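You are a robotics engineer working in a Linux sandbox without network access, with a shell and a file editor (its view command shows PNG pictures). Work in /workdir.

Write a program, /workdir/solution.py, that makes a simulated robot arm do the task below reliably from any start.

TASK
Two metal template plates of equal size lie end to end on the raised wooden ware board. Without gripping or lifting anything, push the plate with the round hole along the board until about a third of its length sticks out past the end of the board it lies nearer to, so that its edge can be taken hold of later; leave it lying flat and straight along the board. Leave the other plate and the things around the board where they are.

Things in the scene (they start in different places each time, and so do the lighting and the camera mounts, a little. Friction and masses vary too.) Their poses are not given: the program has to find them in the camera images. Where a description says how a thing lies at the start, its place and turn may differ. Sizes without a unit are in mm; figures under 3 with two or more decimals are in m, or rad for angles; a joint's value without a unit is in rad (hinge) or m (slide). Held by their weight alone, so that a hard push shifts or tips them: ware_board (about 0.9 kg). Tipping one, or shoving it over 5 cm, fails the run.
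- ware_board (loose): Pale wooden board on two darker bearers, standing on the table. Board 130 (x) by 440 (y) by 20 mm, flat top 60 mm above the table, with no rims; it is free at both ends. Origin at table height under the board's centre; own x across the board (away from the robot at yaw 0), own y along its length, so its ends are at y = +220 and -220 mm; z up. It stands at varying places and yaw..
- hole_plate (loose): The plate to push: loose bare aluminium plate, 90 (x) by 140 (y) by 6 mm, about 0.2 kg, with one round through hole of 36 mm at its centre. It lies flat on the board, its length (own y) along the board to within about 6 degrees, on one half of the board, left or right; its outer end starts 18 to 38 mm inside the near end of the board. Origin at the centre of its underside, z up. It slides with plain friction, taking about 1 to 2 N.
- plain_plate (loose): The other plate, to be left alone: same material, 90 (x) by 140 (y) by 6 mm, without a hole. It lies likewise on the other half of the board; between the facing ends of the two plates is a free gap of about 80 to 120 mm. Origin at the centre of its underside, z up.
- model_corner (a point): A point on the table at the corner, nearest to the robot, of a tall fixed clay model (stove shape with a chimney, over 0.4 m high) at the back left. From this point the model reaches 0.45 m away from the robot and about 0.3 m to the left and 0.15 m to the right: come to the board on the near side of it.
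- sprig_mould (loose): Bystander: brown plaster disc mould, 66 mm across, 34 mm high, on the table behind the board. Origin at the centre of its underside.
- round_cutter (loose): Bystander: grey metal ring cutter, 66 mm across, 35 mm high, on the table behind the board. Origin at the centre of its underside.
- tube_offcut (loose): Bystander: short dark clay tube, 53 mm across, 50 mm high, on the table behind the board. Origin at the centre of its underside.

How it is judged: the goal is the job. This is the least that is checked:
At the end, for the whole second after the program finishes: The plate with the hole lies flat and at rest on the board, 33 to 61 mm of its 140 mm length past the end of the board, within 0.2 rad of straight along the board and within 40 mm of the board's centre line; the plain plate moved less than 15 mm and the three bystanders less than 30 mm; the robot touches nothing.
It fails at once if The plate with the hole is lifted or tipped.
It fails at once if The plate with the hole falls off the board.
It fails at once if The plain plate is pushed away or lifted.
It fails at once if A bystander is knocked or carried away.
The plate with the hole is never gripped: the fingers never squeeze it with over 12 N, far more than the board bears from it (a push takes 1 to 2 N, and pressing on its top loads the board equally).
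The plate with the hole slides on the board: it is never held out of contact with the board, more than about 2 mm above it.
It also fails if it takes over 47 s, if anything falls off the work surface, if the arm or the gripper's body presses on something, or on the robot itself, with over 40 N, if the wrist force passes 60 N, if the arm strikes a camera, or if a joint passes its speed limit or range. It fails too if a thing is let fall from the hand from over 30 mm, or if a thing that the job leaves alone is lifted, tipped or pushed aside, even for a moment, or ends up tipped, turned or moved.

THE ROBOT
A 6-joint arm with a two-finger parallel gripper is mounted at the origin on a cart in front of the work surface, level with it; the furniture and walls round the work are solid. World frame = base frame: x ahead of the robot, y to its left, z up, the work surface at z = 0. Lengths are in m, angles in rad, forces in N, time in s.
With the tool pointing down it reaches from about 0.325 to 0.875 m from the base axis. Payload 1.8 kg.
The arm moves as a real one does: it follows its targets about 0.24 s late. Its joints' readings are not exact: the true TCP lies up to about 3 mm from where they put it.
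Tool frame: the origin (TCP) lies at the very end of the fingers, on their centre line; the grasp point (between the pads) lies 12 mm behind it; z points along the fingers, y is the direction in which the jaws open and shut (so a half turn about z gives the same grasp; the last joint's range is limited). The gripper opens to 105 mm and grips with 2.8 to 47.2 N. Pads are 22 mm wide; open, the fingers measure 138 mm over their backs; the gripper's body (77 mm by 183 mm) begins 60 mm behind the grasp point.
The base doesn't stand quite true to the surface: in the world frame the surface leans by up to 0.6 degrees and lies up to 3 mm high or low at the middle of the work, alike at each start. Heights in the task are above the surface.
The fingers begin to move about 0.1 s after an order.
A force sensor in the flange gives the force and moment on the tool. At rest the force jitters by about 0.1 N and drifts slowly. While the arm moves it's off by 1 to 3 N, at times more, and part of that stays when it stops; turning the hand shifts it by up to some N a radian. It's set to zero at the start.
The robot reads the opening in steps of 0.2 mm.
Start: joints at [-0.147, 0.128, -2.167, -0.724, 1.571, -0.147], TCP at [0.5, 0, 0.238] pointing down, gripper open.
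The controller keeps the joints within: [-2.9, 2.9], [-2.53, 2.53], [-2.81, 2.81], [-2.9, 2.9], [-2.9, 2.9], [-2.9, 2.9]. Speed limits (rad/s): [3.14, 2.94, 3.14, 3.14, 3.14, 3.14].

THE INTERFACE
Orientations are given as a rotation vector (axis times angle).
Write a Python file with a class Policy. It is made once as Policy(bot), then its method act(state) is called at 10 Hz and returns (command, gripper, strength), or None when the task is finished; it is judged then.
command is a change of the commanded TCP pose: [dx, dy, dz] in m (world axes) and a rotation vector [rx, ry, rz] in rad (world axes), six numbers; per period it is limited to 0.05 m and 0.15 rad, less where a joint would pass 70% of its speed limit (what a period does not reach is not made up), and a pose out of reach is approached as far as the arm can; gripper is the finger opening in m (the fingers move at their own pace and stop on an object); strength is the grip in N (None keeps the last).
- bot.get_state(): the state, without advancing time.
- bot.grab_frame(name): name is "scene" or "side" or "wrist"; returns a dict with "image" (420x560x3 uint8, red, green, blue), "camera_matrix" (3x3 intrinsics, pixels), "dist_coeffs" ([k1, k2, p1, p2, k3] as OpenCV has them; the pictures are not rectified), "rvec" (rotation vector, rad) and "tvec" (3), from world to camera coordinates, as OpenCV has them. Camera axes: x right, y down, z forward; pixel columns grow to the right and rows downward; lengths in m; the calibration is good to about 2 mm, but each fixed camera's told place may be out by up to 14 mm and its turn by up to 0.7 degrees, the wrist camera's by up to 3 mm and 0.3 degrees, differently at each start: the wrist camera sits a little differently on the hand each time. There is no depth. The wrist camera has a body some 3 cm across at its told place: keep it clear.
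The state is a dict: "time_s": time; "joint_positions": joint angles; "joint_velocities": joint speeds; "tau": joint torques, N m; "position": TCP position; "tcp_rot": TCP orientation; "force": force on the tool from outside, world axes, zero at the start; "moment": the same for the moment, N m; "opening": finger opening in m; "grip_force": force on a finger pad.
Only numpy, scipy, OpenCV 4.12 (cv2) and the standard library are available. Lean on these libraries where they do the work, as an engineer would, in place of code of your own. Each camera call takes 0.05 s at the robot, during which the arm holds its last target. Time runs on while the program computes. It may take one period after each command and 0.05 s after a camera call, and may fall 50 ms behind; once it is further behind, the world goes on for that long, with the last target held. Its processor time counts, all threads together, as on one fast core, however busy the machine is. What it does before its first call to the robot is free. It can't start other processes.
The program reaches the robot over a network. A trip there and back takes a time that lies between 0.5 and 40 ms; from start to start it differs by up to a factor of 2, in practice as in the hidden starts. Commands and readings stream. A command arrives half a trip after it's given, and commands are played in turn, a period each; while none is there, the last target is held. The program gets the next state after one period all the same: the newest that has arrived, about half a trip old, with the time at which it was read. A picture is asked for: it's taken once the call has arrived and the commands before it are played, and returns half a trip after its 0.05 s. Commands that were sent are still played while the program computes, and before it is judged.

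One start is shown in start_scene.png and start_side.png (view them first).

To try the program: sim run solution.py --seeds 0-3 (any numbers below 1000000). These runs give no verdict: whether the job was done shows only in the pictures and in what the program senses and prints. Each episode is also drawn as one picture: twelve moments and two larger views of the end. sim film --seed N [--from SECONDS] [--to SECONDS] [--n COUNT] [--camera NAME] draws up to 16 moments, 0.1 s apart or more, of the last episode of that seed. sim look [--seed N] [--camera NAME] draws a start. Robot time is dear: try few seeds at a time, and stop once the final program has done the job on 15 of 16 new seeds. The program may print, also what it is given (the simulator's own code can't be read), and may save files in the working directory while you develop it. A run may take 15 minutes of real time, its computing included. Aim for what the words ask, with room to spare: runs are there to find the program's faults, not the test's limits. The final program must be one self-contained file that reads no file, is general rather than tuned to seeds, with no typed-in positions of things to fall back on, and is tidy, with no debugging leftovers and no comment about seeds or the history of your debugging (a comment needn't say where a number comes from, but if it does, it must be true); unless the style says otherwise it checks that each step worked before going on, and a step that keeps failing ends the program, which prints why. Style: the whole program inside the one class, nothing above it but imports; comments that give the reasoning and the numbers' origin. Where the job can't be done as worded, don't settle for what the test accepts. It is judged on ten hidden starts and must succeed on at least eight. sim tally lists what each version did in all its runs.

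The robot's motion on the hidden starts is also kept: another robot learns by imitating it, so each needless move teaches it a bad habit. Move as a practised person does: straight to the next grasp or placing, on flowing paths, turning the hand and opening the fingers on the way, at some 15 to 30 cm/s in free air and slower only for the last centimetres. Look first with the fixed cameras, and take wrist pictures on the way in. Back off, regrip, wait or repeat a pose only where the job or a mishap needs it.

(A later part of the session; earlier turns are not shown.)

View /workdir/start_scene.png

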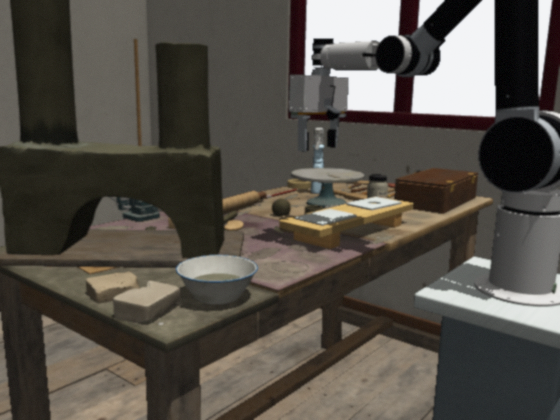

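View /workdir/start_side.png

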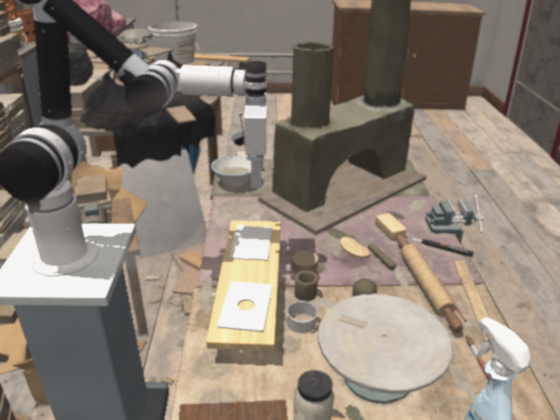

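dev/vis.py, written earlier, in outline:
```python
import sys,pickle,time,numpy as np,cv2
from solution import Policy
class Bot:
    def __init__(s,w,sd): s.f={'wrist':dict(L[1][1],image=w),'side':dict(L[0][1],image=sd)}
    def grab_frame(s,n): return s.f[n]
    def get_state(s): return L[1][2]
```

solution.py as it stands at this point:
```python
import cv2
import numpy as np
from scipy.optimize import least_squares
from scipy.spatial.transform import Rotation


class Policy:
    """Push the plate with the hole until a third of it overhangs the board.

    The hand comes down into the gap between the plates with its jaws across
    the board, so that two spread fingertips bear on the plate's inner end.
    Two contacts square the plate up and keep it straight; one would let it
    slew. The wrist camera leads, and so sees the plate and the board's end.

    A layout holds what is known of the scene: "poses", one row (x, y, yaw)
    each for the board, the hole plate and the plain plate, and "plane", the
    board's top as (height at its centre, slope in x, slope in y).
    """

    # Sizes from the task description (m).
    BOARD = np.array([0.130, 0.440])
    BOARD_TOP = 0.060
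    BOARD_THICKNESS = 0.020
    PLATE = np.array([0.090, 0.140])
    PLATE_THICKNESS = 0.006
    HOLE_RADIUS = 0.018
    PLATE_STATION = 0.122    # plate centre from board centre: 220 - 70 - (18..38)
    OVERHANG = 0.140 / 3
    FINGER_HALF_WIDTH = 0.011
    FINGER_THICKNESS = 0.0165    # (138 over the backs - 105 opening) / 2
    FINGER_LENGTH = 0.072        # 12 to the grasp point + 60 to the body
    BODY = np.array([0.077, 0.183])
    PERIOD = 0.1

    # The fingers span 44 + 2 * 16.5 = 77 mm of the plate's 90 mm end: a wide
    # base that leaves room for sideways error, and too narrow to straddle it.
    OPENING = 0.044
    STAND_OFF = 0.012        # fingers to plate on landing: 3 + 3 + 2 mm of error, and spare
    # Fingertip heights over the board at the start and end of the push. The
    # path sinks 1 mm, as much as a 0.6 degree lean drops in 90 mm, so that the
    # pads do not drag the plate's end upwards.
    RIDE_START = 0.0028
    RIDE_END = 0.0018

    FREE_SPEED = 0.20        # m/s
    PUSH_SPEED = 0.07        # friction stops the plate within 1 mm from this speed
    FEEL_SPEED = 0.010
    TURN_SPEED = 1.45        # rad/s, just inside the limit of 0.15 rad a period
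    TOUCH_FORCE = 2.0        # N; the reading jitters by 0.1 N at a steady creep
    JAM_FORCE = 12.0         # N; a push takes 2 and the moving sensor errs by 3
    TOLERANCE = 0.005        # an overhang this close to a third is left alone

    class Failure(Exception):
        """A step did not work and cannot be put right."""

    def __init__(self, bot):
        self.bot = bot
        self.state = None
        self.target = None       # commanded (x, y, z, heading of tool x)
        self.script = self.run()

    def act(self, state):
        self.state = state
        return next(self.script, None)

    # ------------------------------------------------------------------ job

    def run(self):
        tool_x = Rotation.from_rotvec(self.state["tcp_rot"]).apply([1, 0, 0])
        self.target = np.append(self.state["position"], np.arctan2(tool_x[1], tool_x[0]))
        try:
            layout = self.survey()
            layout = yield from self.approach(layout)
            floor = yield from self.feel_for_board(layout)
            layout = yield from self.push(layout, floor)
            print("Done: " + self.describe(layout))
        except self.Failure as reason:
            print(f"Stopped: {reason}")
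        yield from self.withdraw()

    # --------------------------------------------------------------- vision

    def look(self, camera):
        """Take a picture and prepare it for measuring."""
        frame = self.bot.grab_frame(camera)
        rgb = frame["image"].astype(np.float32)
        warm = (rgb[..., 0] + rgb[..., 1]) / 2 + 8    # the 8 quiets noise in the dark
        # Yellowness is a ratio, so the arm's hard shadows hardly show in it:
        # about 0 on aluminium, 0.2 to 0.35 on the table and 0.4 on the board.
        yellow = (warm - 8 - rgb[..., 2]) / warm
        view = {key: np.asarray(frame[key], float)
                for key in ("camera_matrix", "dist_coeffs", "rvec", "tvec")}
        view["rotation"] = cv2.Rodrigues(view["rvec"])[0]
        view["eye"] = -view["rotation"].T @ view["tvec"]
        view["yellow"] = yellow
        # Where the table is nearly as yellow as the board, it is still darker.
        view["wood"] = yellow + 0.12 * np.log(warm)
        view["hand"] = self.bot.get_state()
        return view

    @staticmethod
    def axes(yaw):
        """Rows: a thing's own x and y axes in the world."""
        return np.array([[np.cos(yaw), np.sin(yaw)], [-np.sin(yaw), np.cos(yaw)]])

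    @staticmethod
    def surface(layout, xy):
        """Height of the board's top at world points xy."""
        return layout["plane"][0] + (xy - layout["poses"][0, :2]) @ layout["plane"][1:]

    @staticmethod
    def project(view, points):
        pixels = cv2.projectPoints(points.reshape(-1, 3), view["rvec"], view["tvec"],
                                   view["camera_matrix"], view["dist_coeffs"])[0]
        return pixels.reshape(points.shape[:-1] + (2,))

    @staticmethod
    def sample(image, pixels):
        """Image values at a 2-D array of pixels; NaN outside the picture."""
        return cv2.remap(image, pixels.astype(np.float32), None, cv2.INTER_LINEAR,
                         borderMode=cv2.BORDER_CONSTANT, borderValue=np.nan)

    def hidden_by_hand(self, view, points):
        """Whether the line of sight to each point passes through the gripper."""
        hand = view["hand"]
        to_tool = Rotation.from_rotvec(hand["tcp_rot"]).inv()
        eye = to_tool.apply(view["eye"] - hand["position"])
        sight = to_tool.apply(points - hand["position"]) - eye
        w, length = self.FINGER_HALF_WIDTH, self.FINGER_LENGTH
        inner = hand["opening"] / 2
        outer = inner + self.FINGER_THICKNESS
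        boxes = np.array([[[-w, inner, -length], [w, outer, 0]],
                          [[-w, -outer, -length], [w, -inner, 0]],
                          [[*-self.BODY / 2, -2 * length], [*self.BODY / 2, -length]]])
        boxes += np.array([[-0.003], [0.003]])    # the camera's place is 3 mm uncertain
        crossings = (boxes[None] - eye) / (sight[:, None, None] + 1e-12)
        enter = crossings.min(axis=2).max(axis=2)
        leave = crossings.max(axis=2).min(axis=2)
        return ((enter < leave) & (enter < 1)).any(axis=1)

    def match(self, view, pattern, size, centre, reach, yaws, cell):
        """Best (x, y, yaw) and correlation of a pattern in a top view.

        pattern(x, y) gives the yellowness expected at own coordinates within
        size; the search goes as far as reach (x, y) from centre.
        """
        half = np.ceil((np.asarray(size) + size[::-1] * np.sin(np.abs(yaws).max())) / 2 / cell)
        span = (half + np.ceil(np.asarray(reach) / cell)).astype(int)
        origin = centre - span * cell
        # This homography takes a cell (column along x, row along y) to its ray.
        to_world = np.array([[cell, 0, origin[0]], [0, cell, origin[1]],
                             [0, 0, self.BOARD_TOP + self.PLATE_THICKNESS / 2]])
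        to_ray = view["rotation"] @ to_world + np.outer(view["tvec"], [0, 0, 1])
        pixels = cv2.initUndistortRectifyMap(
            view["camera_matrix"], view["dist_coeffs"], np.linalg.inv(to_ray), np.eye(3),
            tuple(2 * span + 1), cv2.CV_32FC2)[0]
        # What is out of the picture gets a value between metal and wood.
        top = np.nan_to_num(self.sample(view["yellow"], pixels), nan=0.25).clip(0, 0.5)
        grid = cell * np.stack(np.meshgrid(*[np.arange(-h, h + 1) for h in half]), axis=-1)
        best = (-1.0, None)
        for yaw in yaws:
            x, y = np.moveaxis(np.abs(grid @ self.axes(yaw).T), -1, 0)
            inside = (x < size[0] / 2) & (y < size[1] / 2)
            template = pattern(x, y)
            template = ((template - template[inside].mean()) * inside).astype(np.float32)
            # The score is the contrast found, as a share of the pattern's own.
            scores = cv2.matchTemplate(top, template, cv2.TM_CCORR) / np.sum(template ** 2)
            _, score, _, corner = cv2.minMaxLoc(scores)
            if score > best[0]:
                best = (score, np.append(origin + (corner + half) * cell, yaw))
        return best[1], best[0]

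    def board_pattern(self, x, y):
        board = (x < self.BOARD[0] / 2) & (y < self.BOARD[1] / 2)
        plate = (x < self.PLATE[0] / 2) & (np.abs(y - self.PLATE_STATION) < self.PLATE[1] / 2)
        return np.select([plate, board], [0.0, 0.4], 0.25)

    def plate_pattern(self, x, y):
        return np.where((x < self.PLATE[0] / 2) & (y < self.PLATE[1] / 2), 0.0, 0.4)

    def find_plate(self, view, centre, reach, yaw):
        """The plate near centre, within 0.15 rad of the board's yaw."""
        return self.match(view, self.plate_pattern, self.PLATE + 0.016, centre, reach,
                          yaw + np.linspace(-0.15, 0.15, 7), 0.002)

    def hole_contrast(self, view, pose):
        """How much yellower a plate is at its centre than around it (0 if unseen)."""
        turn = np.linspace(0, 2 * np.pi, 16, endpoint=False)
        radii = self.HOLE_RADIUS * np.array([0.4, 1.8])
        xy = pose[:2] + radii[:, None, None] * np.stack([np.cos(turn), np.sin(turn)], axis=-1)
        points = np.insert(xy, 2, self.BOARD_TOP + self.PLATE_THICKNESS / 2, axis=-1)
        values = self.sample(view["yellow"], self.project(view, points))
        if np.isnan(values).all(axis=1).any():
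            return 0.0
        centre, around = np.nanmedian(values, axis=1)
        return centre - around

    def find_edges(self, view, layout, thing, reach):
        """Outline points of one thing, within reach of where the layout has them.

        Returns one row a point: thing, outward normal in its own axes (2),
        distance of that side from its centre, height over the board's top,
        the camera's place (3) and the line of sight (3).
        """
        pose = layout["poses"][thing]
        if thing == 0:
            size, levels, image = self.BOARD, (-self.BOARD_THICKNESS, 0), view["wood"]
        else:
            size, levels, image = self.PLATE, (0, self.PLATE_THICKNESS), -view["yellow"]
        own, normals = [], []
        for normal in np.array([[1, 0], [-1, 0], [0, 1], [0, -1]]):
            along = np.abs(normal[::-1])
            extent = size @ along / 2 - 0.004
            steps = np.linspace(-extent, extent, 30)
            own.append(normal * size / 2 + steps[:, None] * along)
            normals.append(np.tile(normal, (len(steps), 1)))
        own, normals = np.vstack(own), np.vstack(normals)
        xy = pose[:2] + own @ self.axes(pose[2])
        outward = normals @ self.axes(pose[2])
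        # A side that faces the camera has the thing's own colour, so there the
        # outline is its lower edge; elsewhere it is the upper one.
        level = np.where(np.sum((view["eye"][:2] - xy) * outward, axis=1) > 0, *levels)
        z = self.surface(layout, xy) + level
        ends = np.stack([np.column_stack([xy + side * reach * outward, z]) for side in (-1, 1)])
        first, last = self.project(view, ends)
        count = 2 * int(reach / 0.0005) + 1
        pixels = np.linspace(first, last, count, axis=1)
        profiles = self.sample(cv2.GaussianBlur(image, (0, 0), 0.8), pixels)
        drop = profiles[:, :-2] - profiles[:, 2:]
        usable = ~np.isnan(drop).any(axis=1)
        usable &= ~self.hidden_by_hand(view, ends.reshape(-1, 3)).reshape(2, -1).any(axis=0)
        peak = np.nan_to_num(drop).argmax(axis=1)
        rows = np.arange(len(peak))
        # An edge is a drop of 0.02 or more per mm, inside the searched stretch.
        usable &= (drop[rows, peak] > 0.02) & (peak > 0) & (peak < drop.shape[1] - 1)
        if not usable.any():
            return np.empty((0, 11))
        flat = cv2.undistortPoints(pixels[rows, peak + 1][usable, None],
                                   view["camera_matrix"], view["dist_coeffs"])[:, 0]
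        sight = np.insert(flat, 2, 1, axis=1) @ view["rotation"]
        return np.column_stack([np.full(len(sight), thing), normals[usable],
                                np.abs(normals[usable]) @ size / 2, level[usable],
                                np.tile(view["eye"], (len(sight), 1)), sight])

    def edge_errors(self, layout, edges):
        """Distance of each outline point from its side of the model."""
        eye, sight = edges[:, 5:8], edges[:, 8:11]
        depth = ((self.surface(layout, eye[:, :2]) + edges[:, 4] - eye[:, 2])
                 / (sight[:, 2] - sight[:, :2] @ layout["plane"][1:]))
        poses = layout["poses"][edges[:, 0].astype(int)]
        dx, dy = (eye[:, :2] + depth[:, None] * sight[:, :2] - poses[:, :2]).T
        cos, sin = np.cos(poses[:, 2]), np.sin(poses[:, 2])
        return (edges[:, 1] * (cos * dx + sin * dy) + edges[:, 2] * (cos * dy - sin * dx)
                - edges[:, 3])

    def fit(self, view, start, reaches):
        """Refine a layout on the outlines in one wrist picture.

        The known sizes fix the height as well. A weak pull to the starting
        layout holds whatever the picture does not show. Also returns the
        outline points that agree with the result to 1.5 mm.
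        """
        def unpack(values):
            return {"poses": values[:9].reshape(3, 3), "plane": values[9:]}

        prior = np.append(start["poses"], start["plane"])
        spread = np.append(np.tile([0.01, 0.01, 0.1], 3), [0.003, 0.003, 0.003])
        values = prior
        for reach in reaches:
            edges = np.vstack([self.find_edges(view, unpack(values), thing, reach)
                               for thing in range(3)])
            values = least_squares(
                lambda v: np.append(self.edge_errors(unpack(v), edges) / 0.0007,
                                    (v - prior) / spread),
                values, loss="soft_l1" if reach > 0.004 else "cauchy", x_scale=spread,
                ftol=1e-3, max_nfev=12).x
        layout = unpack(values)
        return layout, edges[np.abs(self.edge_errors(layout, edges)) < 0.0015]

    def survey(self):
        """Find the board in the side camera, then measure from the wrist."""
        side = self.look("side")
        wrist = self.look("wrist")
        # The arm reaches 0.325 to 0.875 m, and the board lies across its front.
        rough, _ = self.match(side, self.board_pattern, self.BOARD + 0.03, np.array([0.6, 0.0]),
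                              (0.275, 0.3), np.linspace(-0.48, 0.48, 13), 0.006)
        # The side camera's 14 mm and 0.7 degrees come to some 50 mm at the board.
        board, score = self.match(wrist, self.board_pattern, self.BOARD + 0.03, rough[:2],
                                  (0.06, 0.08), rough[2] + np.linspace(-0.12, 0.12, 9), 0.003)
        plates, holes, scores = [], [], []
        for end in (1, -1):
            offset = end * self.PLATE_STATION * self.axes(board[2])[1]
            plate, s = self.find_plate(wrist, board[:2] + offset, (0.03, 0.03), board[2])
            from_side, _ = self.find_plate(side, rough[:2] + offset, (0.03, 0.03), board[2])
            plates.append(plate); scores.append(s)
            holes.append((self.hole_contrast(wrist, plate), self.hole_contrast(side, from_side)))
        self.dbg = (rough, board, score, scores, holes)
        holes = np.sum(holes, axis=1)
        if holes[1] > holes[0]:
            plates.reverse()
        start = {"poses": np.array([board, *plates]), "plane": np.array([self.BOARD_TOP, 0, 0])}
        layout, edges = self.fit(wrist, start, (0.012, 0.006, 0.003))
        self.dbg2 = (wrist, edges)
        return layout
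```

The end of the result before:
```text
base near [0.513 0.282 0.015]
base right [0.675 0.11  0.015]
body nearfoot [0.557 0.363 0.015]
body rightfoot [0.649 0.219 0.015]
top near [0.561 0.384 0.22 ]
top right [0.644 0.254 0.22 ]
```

```bash
cd /workdir; python3 - <<'E'
s=open('solution.py').read()
s=s.replace("""                          [[-w, -outer, -length], [w, -inner, 0]],
                          [[*-self.BODY / 2, -2 * length], [*self.BODY / 2, -length]]])
""","""                          [[-w, -outer, -length], [w, -inner, 0]]])
""").replace("    BODY = np.array([0.077, 0.183])\n","").replace("passes through the gripper","passes through a finger")
i=s.index("    def survey(self):")
s=s[:i]+'''    def survey(self):
        """Find the board in the side camera, then measure from the wrist."""
        side = self.look("side")
        wrist = self.look("wrist")
        # The arm reaches 0.325 to 0.875 m, and the board lies across its front.
        rough, _ = self.match(side, self.board_pattern, self.BOARD + 0.03, np.array([0.6, 0.0]),
                              (0.275, 0.3), np.linspace(-0.48, 0.48, 13), 0.006)
        # The side camera's 14 mm and 0.7 degrees come to some 50 mm at the board.
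        board, score = self.match(wrist, self.board_pattern, self.BOARD + 0.03, rough[:2],
                                  (0.06, 0.08), rough[2] + np.linspace(-0.12, 0.12, 9), 0.003)
        plates, holes = [], []
        for end in (1, -1):
            offset = end * self.PLATE_STATION * self.axes(board[2])[1]
            plate, s = self.find_plate(wrist, board[:2] + offset, (0.03, 0.03), board[2])
            from_side, _ = self.find_plate(side, rough[:2] + offset, (0.03, 0.03), board[2])
            plates.append(plate)
            holes.append(max(self.hole_contrast(wrist, plate), self.hole_contrast(side, from_side)))
        if holes[1] > holes[0]:
            plates.reverse()
        start = {"poses": np.array([board, *plates]), "plane": np.array([self.BOARD_TOP, 0, 0])}
        layout, edges = self.fit(wrist, start, (0.012, 0.006, 0.003))
        return layout

    # ------------------------------------------------------------- geometry

    def lane(self, layout):
        """The push direction, and the hole plate's (across, along, skew) on the board."""
        board, plate = layout["poses"][:2]
        across, along = self.axes(board[2]) @ (plate[:2] - board[:2])
        direction = np.sign(along) * self.axes(board[2])[1]
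        return direction, across, abs(along), plate[2] - board[2]

    def overhang(self, layout):
        return self.lane(layout)[2] + (self.PLATE[1] - self.BOARD[1]) / 2

    def describe(self, layout):
        _, across, _, skew = self.lane(layout)
        return (f"overhang {1000 * self.overhang(layout):.1f} mm, {1000 * across:.1f} mm "
                f"off the centre line, {skew:.3f} rad from straight")

    def landing(self, layout):
        """Hand pose (x, y, z, heading) on the board just behind the plate."""
        direction, _, _, skew = self.lane(layout)
        plate = layout["poses"][1]
        plate_axis = self.axes(plate[2])[1]
        inner_end = plate[:2] - np.sign(plate_axis @ direction) * plate_axis * self.PLATE[1] / 2
        corner = abs(np.sin(skew)) * self.PLATE[0] / 2
        xy = inner_end - direction * (corner + self.STAND_OFF + self.FINGER_HALF_WIDTH)
        return np.array([*xy, self.surface(layout, xy), np.arctan2(direction[1], direction[0])])

    # --------------------------------------------------------------- motion

    def step_to(self, pose):
        """The command that takes the target to pose (x, y, z, heading)."""
        change = pose - self.target
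        change[3] = np.clip(change[3], -0.149, 0.149)
        self.target = self.target + change
        return np.array([*change[:3], 0, 0, change[3]]), self.OPENING, None

    @staticmethod
    def profile(steps, ramp_up, ramp_down):
        """Share of a move done after each period, with speed ramps at both ends."""
        k = np.arange(steps) + 0.5
        speed = np.minimum(1, np.minimum(k / ramp_up, (steps - k) / ramp_down))
        return np.cumsum(speed) / speed.sum()

    def approach(self, layout):
        start = self.target.copy()
        above = np.array([0, 0, 0.008, 0])
        goal = self.landing(layout) + above
        cruise = max(abs(goal[3] - start[3]) / self.TURN_SPEED,
                     np.linalg.norm(goal[:3] - start[:3]) / self.FREE_SPEED)
        turning = int(np.ceil(cruise / self.PERIOD)) + 2
        level = np.append(self.profile(turning, 2, 2), [1, 1])
        down = self.profile(turning + 2, 5, 5)
        for k, (a, b) in enumerate(zip(level, down)):
            if k == turning // 2:
                layout, _ = self.fit(self.look("wrist"), layout, (0.006, 0.003))
                goal = self.landing(layout) + above
            yield self.step_to(start + (goal - start) * [a, a, b, a])
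        return layout

    def feel_for_board(self, layout):
        expected = self.landing(layout)[2]
        forces = []
        while self.target[2] > expected - 0.012:
            forces.append(self.state["force"][2])
            if len(forces) > 4 and forces[-1] - np.median(forces[-5:-1]) > self.TOUCH_FORCE:
                return self.state["position"][2]
            yield self.step_to(self.target - [0, 0, self.FEEL_SPEED * self.PERIOD, 0])
        raise self.Failure("no board under the fingers")

    def push(self, layout, floor):
        direction = self.lane(layout)[0]
        start = self.target.copy()
        start[2] = floor + self.RIDE_START
        yield self.step_to(start)
        yield self.step_to(start)
        stop = self.BOARD[1] / 2 + self.OVERHANG - self.PLATE[1] - self.FINGER_HALF_WIDTH
        travel = stop - (start[:2] - layout["poses"][0, :2]) @ direction
        move = np.array([*travel * direction, self.RIDE_END - self.RIDE_START, 0])
        for share in self.profile(int(travel / self.PUSH_SPEED / self.PERIOD) + 4, 4, 4):
            yield self.step_to(start + share * move)
        for _ in range(8):
            yield self.step_to(self.target)
        expected = {"poses": layout["poses"].copy(), "plane": layout["plane"]}
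        expected["poses"][1] = [*self.target[:2] + direction * (self.FINGER_HALF_WIDTH + self.PLATE[1] / 2), layout["poses"][0, 2]]
        layout, edges = self.fit(self.look("wrist"), expected, (0.012, 0.006, 0.003))
        return layout

    def withdraw(self):
        start = self.target.copy()
        back = -0.015 * np.array([np.cos(start[3]), np.sin(start[3])])
        level = np.append(self.profile(4, 1, 2), [1, 1, 1])
        up = np.append([0, 0], self.profile(5, 2, 2))
        for a, b in zip(level, up):
            yield self.step_to(start + [*a * back, 0.05 * b, 0])
'''
open('solution.py','w').write(s)
E
cat > dev/tail.py <<'E'


import pickle, time
Base = Policy
class Policy(Base):
    def __init__(s, bot):
        super().__init__(bot); s.log=[]; s.frames=[]; s.fits=[]
        outer=s
        class B:
            def grab_frame(_, n):
                f=bot.grab_frame(n); outer.frames.append((n,f,bot.get_state())); return f
            def get_state(_): return bot.get_state()
        s.bot=B()
    def fit(s, view, start, reaches):
        r=super().fit(view,start,reaches); s.fits.append((len(s.frames)-1,start,r)); print('fit',r[0]['poses'].round(4).tolist(),r[0]['plane'].round(4),np.bincount(r[1][:,0].astype(int)),s.describe(r[0])); return r
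    def act(s, st):
        r=super().act(st)
        s.log.append((st,s.target.copy()))
        if r is None:
            s.frames.append(('side',s.bot.grab_frame('side'),st))
            name='/workdir/data/run_%d.pkl'%(time.time()*1000%1e9); print(name)
            pickle.dump((s.log,s.frames,s.fits),open(name,'wb'))
        return r
E
cat solution.py dev/tail.py > dev/logged.py; sim run dev/logged.py --seeds 2-2;  sim run dev/logged.py --seeds 14-14
```

```text
seed 2: ran (7.91 s, 0.07 s of it while the program computed)
  peaks (forces smoothed over 0.04 s; joint_speed as a share of its limit): {'wrist_N': 18.07, 'joint_speed': 0.36}
  printed:
    fit [[0.5078, -0.1348, -0.0789], [0.4925, -0.2541, -0.1671], [0.5198, -0.0097, -0.1492]] [0.0565 0.0078 0.0006] [ 82  78 119] overhang -29.8 mm, -5.8 mm off the centre line, -0.088 rad from straight
    fit [[0.5069, -0.1347, -0.0841], [0.4912, -0.2535, -0.1719], [0.5197, -0.0095, -0.1543]] [0.0564 0.0097 0.0014] [ 67  86 101] overhang -30.3 mm, -5.7 mm off the centre line, -0.088 rad from straight
    fit [[0.5089, -0.1328, -0.0797], [0.4937, -0.331, -0.0916], [0.5197, -0.0095, -0.1543]] [0.0555 0.0096 0.0007] [27 47] overhang 48.7 mm, 0.6 mm off the centre line, -0.012 rad from straight
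    Done: overhang 48.7 mm, 0.6 mm off the centre line, -0.012 rad from straight
    /workdir/data/run_214103354.pkl
seed 2 drawn, picture: /workdir/pics/film_5_2.png
1 run
seed 14: ran (7.94 s, 0.07 s of it while the program computed)
  peaks (forces smoothed over 0.04 s; joint_speed as a share of its limit): {'wrist_N': 12.6, 'joint_speed': 0.45}
  printed:
    fit [[0.5195, -0.079, 0.2033], [0.4974, 0.0427, 0.2477], [0.5433, -0.1975, 0.1203]] [0.0573 0.008  0.0127] [ 84 120 119] overhang -26.3 mm, 3.0 mm off the centre line, 0.044 rad from straight
    fit [[0.5194, -0.079, 0.203], [0.4975, 0.0426, 0.2484], [0.5434, -0.1977, 0.1186]] [0.0572 0.0074 0.0131] [108 120 119] overhang -26.5 mm, 3.0 mm off the centre line, 0.045 rad from straight
    fit [[0.521, -0.0783, 0.2018], [0.4893, 0.1149, 0.2032], [0.5434, -0.1977, 0.1186]] [0.0568 0.008  0.0135] [26 60] overhang 45.7 mm, 7.7 mm off the centre line, 0.001 rad from straight
    Done: overhang 45.7 mm, 7.7 mm off the centre line, 0.001 rad from straight
    /workdir/data/run_214123574.pkl
seed 14 drawn, picture: /workdir/pics/film_6_14.png
1 run
```

View /workdir/pics/film_5_2.png

```bash
cd /workdir; cat > dev/show.py <<'E'
import sys,pickle,numpy as np,cv2
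sys.path.insert(0,'/workdir'); sys.path.insert(0,'/workdir/dev')
from scipy.spatial.transform import Rotation as R
from solution import Policy
from vis import draw
np.set_printoptions(precision=1,suppress=True,linewidth=200)
rows=[]
for n in sys.argv[1:]:
    log,frames,fits=pickle.load(open(n,'rb'))
    for st,t in log:
        M=R.from_rotvec(st['tcp_rot']).as_matrix()
        print(f"{st['time_s']:.2f}",'cmd',t[:3]*1000,f'{t[3]:.3f}','pos',st['position']*1000,f'{np.arctan2(M[1,0],M[0,0]):.3f}','tilt',M[:2,2]*1000,'F',st['force'],f"{st['opening']*1000:.0f} {st['grip_force']:.1f}")
    ims=[]
    for k,start,(lay,e) in fits:
        class B:
            def grab_frame(s,n): return frames[k][1]
            def get_state(s): return frames[k][2]
        P=Policy(B()); ims.append(cv2.resize(draw(P,P.look('wrist'),frames[k][1]['image'],lay,e),None,fx=.6,fy=.6,interpolation=cv2.INTER_AREA))
    rows.append(np.hstack(ims[:3]))
cv2.imwrite('/tmp/m.png',np.vstack(rows))
E
python3 dev/show.py data/run_*.pkl
```

View /tmp/m.png

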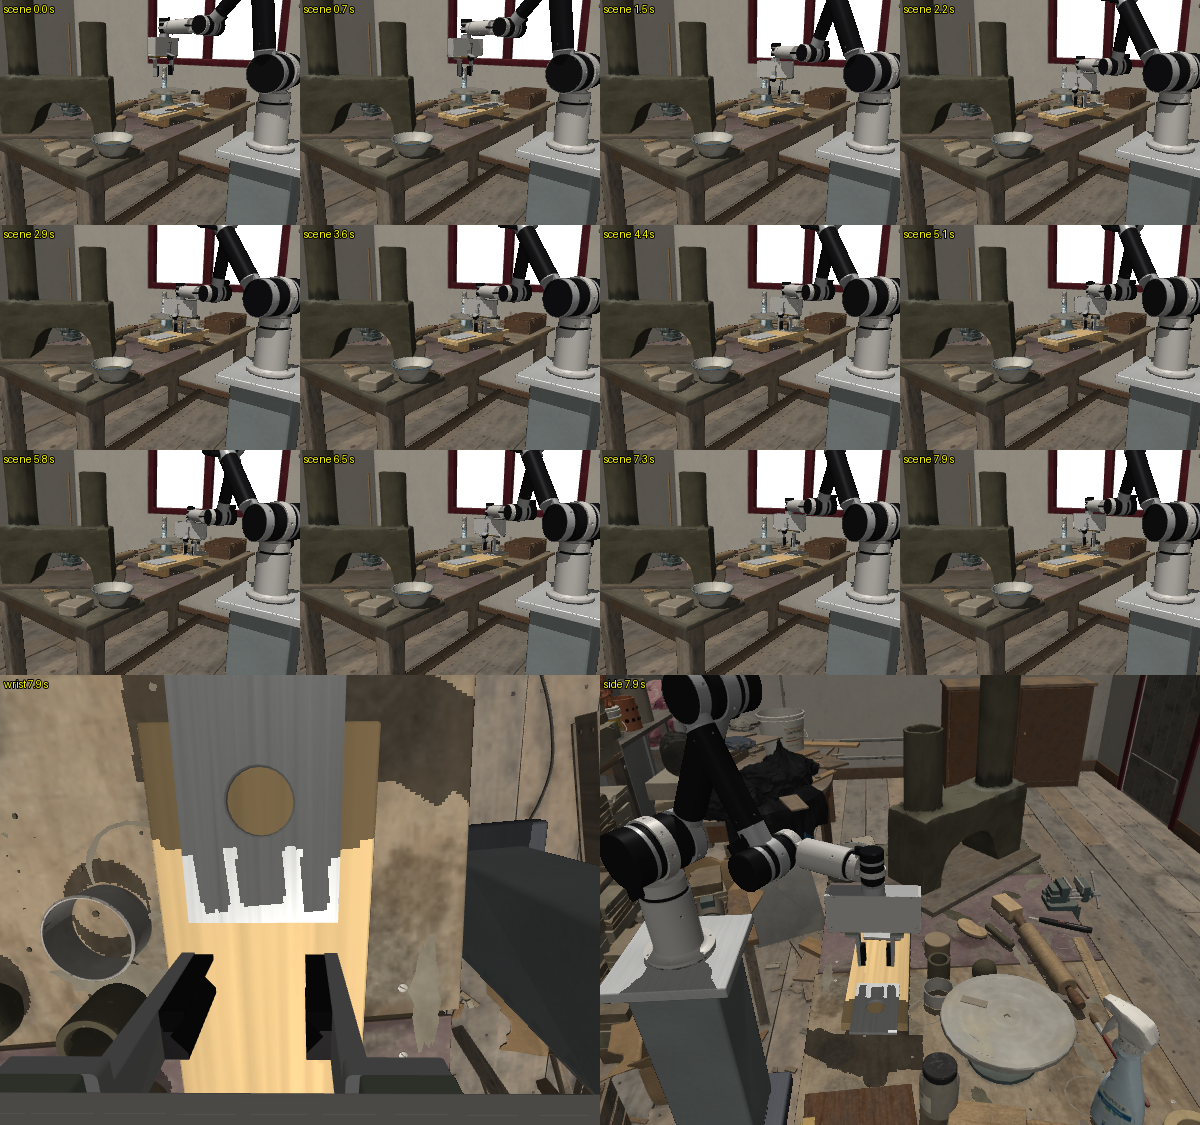

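```text
0.00 cmd [499.6  -3.2 236. ] -0.034 pos [499.4   0.1 237.6] 0.000 tilt [-2.1  0.3] F [0. 0. 0.] 105 0.0
0.29 cmd [500.  -13.1 231.3] -0.137 pos [499.4   0.1 237.6] -0.000 tilt [-2.2  0.3] F [0.1 0.2 0.2] 105 0.0
0.39 cmd [500.6 -26.3 223.4] -0.275 pos [499.4   0.2 237.6] -0.007 tilt [-2.2  0.4] F [0.2 0.1 0.2] 96 0.0
0.49 cmd [501.1 -39.5 212.4] -0.412 pos [500.1  -1.9 238.2] -0.042 tilt [ 0.9 -0.2] F [-0.2  0.  -0.2] 79 0.0
0.59 cmd [501.7 -52.7 198.2] -0.550 pos [503.   -9.  239.2] -0.118 tilt [11.6 -1.9] F [0.3 0.4 0.7] 60 0.0
0.69 cmd [502.3 -65.9 182.5] -0.687 pos [505.8 -19.6 235.4] -0.223 tilt [17.6 -3.2] F [0.6 0.8 0.2] 46 0.0
0.79 cmd [502.9 -79.  166.8] -0.825 pos [506.6 -31.6 225.7] -0.345 tilt [17.1 -3.6] F [-0.2 -0.8  0.8] 44 0.0
0.89 cmd [503.  -91.9 151. ] -0.965 pos [507.6 -44.3 213.4] -0.475 tilt [16.7 -3.9] F [ 0.5 -1.1  1. ] 44 0.0
1.06 cmd [ 503.5 -105.1  135.2] -1.103 pos [508.4 -65.  189.5] -0.683 tilt [12.7 -3.5] F [-1.1 -1.5  0.4] 44 0.0
1.16 cmd [ 504.  -118.2  119.5] -1.241 pos [508.9 -74.9 178.2] -0.789 tilt [13.1 -3.9] F [-1.1 -0.9  0.7] 44 0.0
1.26 cmd [ 504.5 -131.4  103.7] -1.379 pos [510.  -86.  166.3] -0.906 tilt [15.8 -5. ] F [-1.1 -1.5  0.1] 44 0.0
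1.36 cmd [ 505.  -144.6   89.6] -1.517 pos [510.7 -98.2 152. ] -1.033 tilt [15.7 -5.4] F [-1.3 -1.6 -1.1] 44 0.0
1.46 cmd [ 505.3 -154.4   78.5] -1.620 pos [ 511.3 -110.9  136.4] -1.165 tilt [14.7 -5.4] F [-0.4 -0.5 -0.9] 44 0.0
1.56 cmd [ 505.5 -157.7   70.7] -1.655 pos [ 511.1 -123.7  120.3] -1.300 tilt [12.2 -4.8] F [-1.4 -0.1 -0.6] 44 0.0
1.66 cmd [ 505.5 -157.7   65.9] -1.655 pos [ 509.3 -135.3  104.2] -1.428 tilt [ 6.6 -2.8] F [-2.2 -1.6 -0.5] 44 0.0
1.76 cmd [ 505.5 -157.7   64.4] -1.655 pos [ 507.  -144.1   90.2] -1.527 tilt [ 0.9 -0.4] F [-1.4 -2.1 -1.1] 44 0.0
1.86 cmd [ 505.5 -157.7   63.4] -1.655 pos [ 506.7 -150.1   80.4] -1.589 tilt [-0. -0.] F [-1.5 -1.1 -0.6] 44 0.0
1.96 cmd [ 505.5 -157.7   62.4] -1.655 pos [ 506.8 -153.3   74.1] -1.622 tilt [ 0.5 -0.2] F [-2.2 -0.5 -0.1] 44 0.0
2.06 cmd [ 505.5 -157.7   61.4] -1.655 pos [ 506.8 -155.2   70. ] -1.638 tilt [ 1.1 -0.5] F [-1.6 -1.6 -0.6] 44 0.0
2.16 cmd [ 505.5 -157.7   60.4] -1.655 pos [ 506.6 -156.4   67.3] -1.647 tilt [ 1.2 -0.6] F [-1.9 -1.   0.2] 44 0.0
2.26 cmd [ 505.5 -157.7   59.4] -1.655 pos [ 506.4 -157.1   65.3] -1.651 tilt [ 1.1 -0.5] F [-2.6 -0.8  0.5] 44 0.0
2.36 cmd [ 505.5 -157.7   58.4] -1.655 pos [ 506.3 -157.5   63.7] -1.653 tilt [ 0.9 -0.4] F [-2.4 -0.6  0.5] 44 0.0
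2.46 cmd [ 505.5 -157.7   57.4] -1.655 pos [ 506.2 -157.7   62.4] -1.654 tilt [ 0.7 -0.3] F [-2. -1. -0.] 44 0.0
2.56 cmd [ 505.5 -157.7   56.4] -1.655 pos [ 506.2 -157.8   61.1] -1.655 tilt [ 0.5 -0.2] F [-1.8 -0.6 -0.2] 44 0.0
2.66 cmd [ 505.5 -157.7   55.4] -1.655 pos [ 506.1 -157.8   59.9] -1.655 tilt [ 0.2 -0.1] F [-2.1 -0.8 -0.2] 44 0.0
2.76 cmd [ 505.5 -157.7   54.4] -1.655 pos [ 506.1 -157.8   58.9] -1.655 tilt [ 0.1 -0.1] F [-1.4 -0.6  0.2] 44 0.0
2.86 cmd [ 505.5 -157.7   53.4] -1.655 pos [ 506.  -157.8   57.8] -1.655 tilt [ 0.1 -0. ] F [-1.9 -0.8 -0.1] 44 0.0
2.96 cmd [ 505.5 -157.7   52.4] -1.655 pos [ 506.  -157.8   56.8] -1.655 tilt [ 0. -0.] F [-2.2 -0.6  0.4] 44 0.7
3.06 cmd [ 505.5 -157.7   59.4] -1.655 pos [ 506.6 -158.1   56.6] -1.655 tilt [ 2.7 -1.2] F [-6.9  1.2 10.1] 44 5.0
3.16 cmd [ 505.5 -157.7   59.4] -1.655 pos [ 507.2 -158.3   56.5] -1.654 tilt [ 5.2 -2.3] F [-7.6  2.4 16.6] 44 8.2
3.26 cmd [ 505.4 -158.6   59.4] -1.655 pos [ 507.2 -158.3   56.5] -1.654 tilt [ 5.5 -2.5] F [-7.5  2.3 16.7] 44 8.4
3.36 cmd [ 505.2 -161.3   59.4] -1.655 pos [ 507.2 -158.3   56.6] -1.654 tilt [ 5.3 -2.4] F [-2.3  0.2  5.9] 44 2.8
3.46 cmd [ 504.8 -165.7   59.4] -1.655 pos [ 506.9 -158.2   56.7] -1.655 tilt [ 2.8 -1.3] F [ 0.3 -1.8  1.8] 44 0.9
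3.56 cmd [ 504.3 -171.9   59.3] -1.655 pos [ 505.8 -158.7   57.1] -1.656 tilt [-1.1  0.5] F [-1.4 -1.  -0. ] 44 0.0
3.66 cmd [ 503.7 -179.    59.2] -1.655 pos [ 505.1 -160.8   58.1] -1.657 tilt [-1.7  0.9] F [-2.  -0.8 -0.4] 44 0.0
3.76 cmd [ 503.1 -186.1   59.1] -1.655 pos [ 505.4 -164.9   59.5] -1.656 tilt [ 0. -0.] F [-2.6 -0.4  0.4] 44 0.0
3.86 cmd [ 502.5 -193.2   59.1] -1.655 pos [ 505.1 -170.    59.9] -1.656 tilt [0.4 0.2] F [-1.5  2.2  0.8] 44 1.1
3.96 cmd [ 501.9 -200.3   59. ] -1.655 pos [ 504.6 -176.3   60.4] -1.656 tilt [ 0.6 -0.3] F [-2.1 -0.1 -0.5] 44 0.3
4.06 cmd [ 501.3 -207.4   58.9] -1.655 pos [ 504.4 -183.2   61.2] -1.656 tilt [ 2.1 -1.1] F [-0.9 -0.4 -0.9] 44 0.3
4.16 cmd [ 500.7 -214.5   58.8] -1.655 pos [ 504.1 -190.3   62.1] -1.655 tilt [ 3.5 -1.8] F [-2.9 -0.1  0.2] 44 0.2
4.26 cmd [ 500.1 -221.6   58.8] -1.655 pos [ 504.  -197.7   63.1] -1.655 tilt [ 5.5 -3.1] F [-0.9 -0.9  0.1] 44 0.0
4.36 cmd [ 499.5 -228.7   58.7] -1.655 pos [ 503.4 -204.8   63.1] -1.655 tilt [ 5.6 -3.2] F [-1.7 -0.7  0.2] 44 0.0
4.46 cmd [ 498.9 -235.8   58.6] -1.655 pos [ 502.9 -211.7   62.3] -1.655 tilt [ 5.3 -2.7] F [-2.2  3.   8.2] 44 4.0
4.56 cmd [ 498.3 -242.    58.5] -1.655 pos [ 502.9 -218.8   62.2] -1.654 tilt [ 6.2 -3.4] F [-1.3  2.7  9.5] 44 4.5
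4.66 cmd [ 498.  -246.5   58.5] -1.655 pos [ 502.2 -225.8   62.1] -1.654 tilt [ 6.1 -3.4] F [-1.7  2.1  8.8] 44 4.3
4.76 cmd [ 497.7 -249.1   58.5] -1.655 pos [ 501.6 -232.8   62.1] -1.654 tilt [ 6.1 -3.5] F [-1.5  2.4  8.2] 44 4.3
4.86 cmd [ 497.7 -250.    58.4] -1.655 pos [ 501.1 -239.    62.1] -1.655 tilt [ 6.2 -3.6] F [-1.   2.   8.5] 44 4.4
4.96 cmd [ 497.7 -250.    58.4] -1.655 pos [ 500.7 -244.1   62.1] -1.655 tilt [ 6.2 -3.8] F [-2.1  1.9  8.5] 44 4.5
5.06 cmd [ 497.7 -250.    58.4] -1.655 pos [ 500.3 -247.6   62.1] -1.655 tilt [ 6.3 -3.8] F [-1.9  2.3  8.6] 44 4.5
5.16 cmd [ 497.7 -250.    58.4] -1.655 pos [ 500.1 -249.6   62. ] -1.655 tilt [ 6.3 -3.9] F [-1.9  2.1  9.3] 44 4.5
5.26 cmd [ 497.7 -250.    58.4] -1.655 pos [ 500.  -250.6   62. ] -1.655 tilt [ 6.1 -3.8] F [-1.7  2.1  9.1] 44 4.5
5.36 cmd [ 497.7 -250.    58.4] -1.655 pos [ 500. -251.   62.] -1.655 tilt [ 6.2 -3.8] F [-2.   2.2  9.3] 44 4.5
5.46 cmd [ 497.7 -250.    58.4] -1.655 pos [ 500.  -251.2   62. ] -1.655 tilt [ 6.2 -3.8] F [-1.9  2.5  9.2] 44 4.5
5.56 cmd [ 497.7 -250.    58.4] -1.655 pos [ 500.  -251.2   62. ] -1.655 tilt [ 6.1 -3.8] F [-2.3  2.5  9.5] 44 4.5
5.66 cmd [ 497.7 -250.    58.4] -1.655 pos [ 499.9 -251.3   62. ] -1.655 tilt [ 6.1 -3.8] F [-2.1  2.4  9.5] 44 4.5
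5.76 cmd [ 497.9 -247.    58.4] -1.655 pos [ 500.  -251.3   62. ] -1.655 tilt [ 6.2 -3.8] F [-2.2  2.8  9.6] 44 4.6
5.92 cmd [ 498.4 -241.    58.4] -1.655 pos [ 500.  -251.3   62. ] -1.655 tilt [ 6.2 -3.8] F [-2.7  2.5  9.8] 44 4.6
6.03 cmd [ 498.8 -236.6   62.6] -1.655 pos [ 500.  -251.3   62. ] -1.655 tilt [ 6.2 -3.8] F [-2.1  2.6  9.6] 44 4.6
6.12 cmd [ 498.9 -235.1   75.1] -1.655 pos [ 500.  -251.3   62. ] -1.656 tilt [ 6.2 -3.9] F [-1.6  1.1  8.7] 44 4.1
6.22 cmd [ 498.9 -235.1   91.8] -1.655 pos [ 500.  -251.2   62. ] -1.661 tilt [ 5.8 -4.3] F [-2.6 -3.6  7.6] 44 3.6
6.33 cmd [ 498.9 -235.1  104.3] -1.655 pos [ 499.1 -247.6   62.4] -1.664 tilt [ 0.2 -0. ] F [-1.4 -1.3 -0.9] 44 0.0
6.42 cmd [ 498.9 -235.1  108.4] -1.655 pos [ 497.8 -242.    69.5] -1.661 tilt [-5.9  4.1] F [-2.  -0.8 -1.2] 44 0.0
6.53 cmd [ 498.9 -235.1  108.4] -1.655 pos [ 499.  -240.    83.9] -1.659 tilt [-1.9  1.3] F [-1.5 -1.5 -0.7] 44 0.0
0.00 cmd [499.8  -0.8 236.1] 0.034 pos [499.4   0.1 237.5] -0.000 tilt [-2.2  0.5] F [0. 0. 0.] 105 0.0
0.30 cmd [501.   -3.7 231.8] 0.136 pos [499.4   0.1 237.6] -0.000 tilt [-2.1  0.3] F [0.1 0.2 0. ] 105 0.0
0.40 cmd [502.5  -7.5 224.6] 0.273 pos [499.4   0.1 237.6] 0.008 tilt [-2.2  0.3] F [ 0.1  0.4 -0.2] 98 0.0
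0.50 cmd [504.1 -11.4 214.6] 0.409 pos [499.7   0.1 237.8] 0.045 tilt [-1.1  0.2] F [-0.3  1.1 -0.8] 80 0.0
0.60 cmd [505.6 -15.2 201.7] 0.546 pos [502.2  -0.7 238.6] 0.121 tilt [ 7.9 -1.2] F [-0.7  0.6 -0.5] 61 0.0
0.70 cmd [507.2 -19.  187.4] 0.682 pos [506.1  -3.7 236.1] 0.224 tilt [15.  -2.3] F [-0.2  0.9 -0.6] 47 0.0
0.80 cmd [508.7 -22.9 173.1] 0.819 pos [508.6  -7.3 228.6] 0.344 tilt [17.1 -2.7] F [-0.1  0.5  0.9] 44 0.0
0.90 cmd [510.4 -26.8 158.7] 0.955 pos [510.3 -10.9 217.4] 0.473 tilt [16.5 -2.7] F [ 0.3  0.7 -0.9] 44 0.0
1.08 cmd [511.9 -30.6 144.4] 1.092 pos [512.8 -17.4 193.7] 0.695 tilt [12.2 -2.1] F [ 0.7  0.9 -0.9] 44 0.0
1.18 cmd [513.5 -34.4 130.1] 1.228 pos [514.1 -20.1 184.3] 0.792 tilt [13.  -2.4] F [-0.1  0.7  0.7] 44 0.0
1.28 cmd [515.  -38.3 115.7] 1.364 pos [516.1 -23.3 174.2] 0.903 tilt [16.  -3.1] F [0.5 0.6 0.1] 44 0.0
1.38 cmd [516.6 -42.1 101.4] 1.501 pos [517.8 -26.8 161.5] 1.025 tilt [16.1 -3.2] F [-0.1  0.2 -0.4] 44 0.0
1.48 cmd [518.2 -46.   88.5] 1.637 pos [519.4 -30.5 147.3] 1.155 tilt [15.2 -3.1] F [-0.4 -1.  -0.2] 44 0.0
1.58 cmd [519.3 -48.8  78.5] 1.740 pos [521.2 -34.4 133. ] 1.288 tilt [14.7 -3.1] F [ 1.3  0.1 -0.1] 44 0.0
1.68 cmd [519.7 -49.8  71.3] 1.774 pos [522.8 -38.2 118.8] 1.422 tilt [14.1 -3. ] F [ 0.5  0.7 -0.9] 44 0.0
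1.78 cmd [519.7 -49.8  67. ] 1.774 pos [524.1 -41.9 105.3] 1.549 tilt [12.8 -2.9] F [1.4 0.7 0.1] 44 0.0
1.88 cmd [519.7 -49.8  65.6] 1.774 pos [524.8 -44.8  93.5] 1.650 tilt [11.2 -2.6] F [ 0.6  0.1 -0.5] 44 0.0
1.98 cmd [519.7 -49.8  64.6] 1.774 pos [525.2 -46.6  84.3] 1.714 tilt [10.1 -2.3] F [ 0.3  0.2 -1.3] 44 0.0
2.08 cmd [519.7 -49.8  63.6] 1.774 pos [525.3 -47.6  78. ] 1.747 tilt [ 9.6 -2.2] F [0.7 1.2 0.1] 44 0.0
2.18 cmd [519.7 -49.8  62.6] 1.774 pos [525.  -48.4  74. ] 1.764 tilt [ 9.7 -2.3] F [ 0.   0.4 -0.6] 44 0.0
2.28 cmd [519.7 -49.8  61.6] 1.774 pos [523.1 -48.9  70.1] 1.770 tilt [ 6.  -1.4] F [-0.1  0.3 -0.1] 44 0.0
2.38 cmd [519.7 -49.8  60.6] 1.774 pos [522.  -49.4  67.5] 1.772 tilt [ 3.8 -0.8] F [-0.2  1.7 -0.3] 44 0.0
2.48 cmd [519.7 -49.8  59.6] 1.774 pos [521.4 -49.7  65.5] 1.773 tilt [ 2.4 -0.5] F [ 0.   0.9 -0.2] 44 0.0
2.58 cmd [519.7 -49.8  58.6] 1.774 pos [521.  -49.9  64. ] 1.774 tilt [ 1.5 -0.4] F [ 0.9  0.2 -0.2] 44 0.0
2.68 cmd [519.7 -49.8  57.6] 1.774 pos [520.7 -49.9  62.6] 1.774 tilt [ 0.9 -0.2] F [ 0.6  0.3 -0.3] 44 0.0
2.78 cmd [519.7 -49.8  56.6] 1.774 pos [520.6 -49.9  61.4] 1.774 tilt [ 0.5 -0.1] F [ 0.3 -0.1  0.1] 44 0.0
2.88 cmd [519.7 -49.8  55.6] 1.774 pos [520.5 -50.   60.3] 1.774 tilt [ 0.3 -0.1] F [ 0.1  0.7 -0.3] 44 0.0
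2.98 cmd [519.7 -49.8  54.6] 1.774 pos [520.4 -49.9  59.2] 1.774 tilt [ 0.1 -0. ] F [ 0.1  0.6 -0.3] 44 0.0
3.08 cmd [519.7 -49.8  53.6] 1.774 pos [520.4 -49.9  58.2] 1.774 tilt [ 0.1 -0. ] F [ 0.   0.4 -0.5] 44 0.0
3.18 cmd [519.7 -49.8  60.2] 1.774 pos [520.6 -49.9  57.4] 1.774 tilt [ 1.  -0.2] F [-3.7  1.7  6.9] 44 3.7
3.28 cmd [519.7 -49.8  60.2] 1.774 pos [521.2 -50.1  57.3] 1.774 tilt [ 4.  -0.8] F [-4.   1.9 11. ] 44 5.6
3.38 cmd [519.6 -48.9  60.2] 1.774 pos [521.4 -50.1  57.3] 1.774 tilt [ 4.6 -0.9] F [-4.1  2.2 11.6] 44 5.9
3.48 cmd [519.  -46.2  60.2] 1.774 pos [521.3 -50.1  57.3] 1.774 tilt [ 4.4 -0.9] F [-2.7  1.7  7.9] 44 4.1
3.58 cmd [518.1 -41.8  60.1] 1.774 pos [520.9 -50.1  57.4] 1.774 tilt [ 2.5 -0.5] F [2.  0.4 1.6] 44 1.0
3.68 cmd [516.8 -35.6  60. ] 1.774 pos [519.9 -49.8  57.8] 1.774 tilt [-1.3  0.3] F [ 0.6  0.7 -1.2] 44 0.0
3.78 cmd [515.3 -28.5  59.9] 1.774 pos [519.1 -49.6  59.1] 1.771 tilt [-1.2  0.3] F [ 0.4  0.4 -0.6] 44 0.0
3.88 cmd [513.9 -21.3  59.9] 1.774 pos [518.4 -47.4  60. ] 1.767 tilt [-0.9  0.2] F [ 0.7  0.3 -0.1] 44 0.0
3.98 cmd [512.4 -14.2  59.8] 1.774 pos [517.  -41.2  60. ] 1.768 tilt [-3.   0.7] F [0.5 0.1 0.5] 44 0.0
4.08 cmd [511.   -7.1  59.7] 1.774 pos [515.2 -33.5  59.4] 1.771 tilt [-6.6  1.3] F [ 0.9  0.  -0.2] 44 0.2
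4.18 cmd [509.5   0.   59.6] 1.774 pos [514.  -25.9  59.5] 1.773 tilt [-5.8  1.2] F [ 0.3 -0.2 -0.1] 44 0.1
4.28 cmd [508.    7.1  59.5] 1.774 pos [513.2 -18.5  60. ] 1.774 tilt [-3.5  0.6] F [ 0.4 -0.1 -0.3] 44 0.1
4.38 cmd [506.6  14.2  59.4] 1.774 pos [512.  -11.3  60.2] 1.774 tilt [-2.2  0.3] F [ 0.5  0.8 -1.3] 44 0.1
4.48 cmd [505.1  21.4  59.4] 1.774 pos [510.7  -4.2  60.3] 1.774 tilt [-1.4  0.2] F [ 0.5 -0.1 -0.1] 44 0.1
4.58 cmd [503.8  27.6  59.3] 1.774 pos [509.4   2.9  60.3] 1.774 tilt [-0.9  0.1] F [ 0.7  0.  -0.1] 44 0.1
4.68 cmd [502.9  32.   59.2] 1.774 pos [508.   10.   60.4] 1.774 tilt [-0.4 -0. ] F [ 0.5 -0.5 -0.4] 44 0.2
4.78 cmd [502.3  34.7  59.2] 1.774 pos [506.7  17.   60.4] 1.774 tilt [-0.1 -0. ] F [0.6 0.1 0. ] 44 0.2
4.88 cmd [502.2  35.6  59.2] 1.774 pos [505.4  23.2  60.4] 1.774 tilt [ 0.1 -0. ] F [ 0.9  0.2 -0.4] 44 0.2
4.98 cmd [502.2  35.6  59.2] 1.774 pos [504.4  28.3  60.3] 1.774 tilt [ 0.1 -0. ] F [ 0.1 -0.2  0.2] 44 0.2
5.08 cmd [502.2  35.6  59.2] 1.774 pos [503.6  31.8  60.2] 1.774 tilt [ 0.1 -0. ] F [0.9 0.  0.3] 44 0.2
5.18 cmd [502.2  35.6  59.2] 1.774 pos [503.2  33.8  60.2] 1.774 tilt [ 0. -0.] F [0.7 0.2 0. ] 44 0.2
5.28 cmd [502.2  35.6  59.2] 1.774 pos [503.   34.7  60.2] 1.774 tilt [ 0.1 -0.1] F [0.8 0.3 0.1] 44 0.2
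5.38 cmd [502.2  35.6  59.2] 1.774 pos [502.9  35.1  60.1] 1.774 tilt [ 0.  -0.1] F [ 0.9 -0.5 -0.4] 44 0.2
5.48 cmd [502.2  35.6  59.2] 1.774 pos [502.8  35.2  60.1] 1.774 tilt [ 0. -0.] F [ 0.8 -0.5 -0.4] 44 0.2
5.58 cmd [502.2  35.6  59.2] 1.774 pos [502.8  35.4  60.1] 1.774 tilt [0. 0.] F [ 1.1 -0.5 -0.4] 44 0.2
5.68 cmd [502.2  35.6  59.2] 1.774 pos [502.8  35.4  60.2] 1.774 tilt [ 0.1 -0.1] F [ 0.8 -0.6 -0.5] 44 0.2
5.78 cmd [502.8  32.6  59.2] 1.774 pos [502.7  35.4  60.1] 1.774 tilt [-0.1 -0. ] F [ 0.8 -0.5 -0.6] 44 0.2
5.96 cmd [504.   26.8  59.2] 1.774 pos [502.8  35.4  60.2] 1.774 tilt [ 0. -0.] F [ 1.2 -0.4 -0.5] 44 0.2
6.06 cmd [504.9  22.4  63.4] 1.774 pos [502.8  35.5  60.2] 1.774 tilt [ 0.1 -0. ] F [ 1.2 -0.6 -0.6] 44 0.2
6.16 cmd [505.2  20.9  75.9] 1.774 pos [502.8  35.5  60.2] 1.777 tilt [ 0. -0.] F [ 1.3 -0.5 -0.5] 44 0.2
6.26 cmd [505.2  20.9  92.5] 1.774 pos [503.1  33.3  60.8] 1.781 tilt [ 1.2 -0.1] F [ 0.3  1.4 -1.3] 44 0.0
6.36 cmd [505.2  20.9 105. ] 1.774 pos [502.7  28.7  63.4] 1.779 tilt [-2.3  0.2] F [-0.1  0.2 -0.9] 44 0.0
6.46 cmd [505.2  20.9 109.2] 1.774 pos [501.5  25.2  70.7] 1.776 tilt [-7.7  0.7] F [-0.1  1.3 -1.2] 44 0.0
6.56 cmd [505.2  20.9 109.2] 1.774 pos [502.8  23.4  83.8] 1.775 tilt [-4.2  0.4] F [ 0.6  0.2 -0.9] 44 0.0
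```

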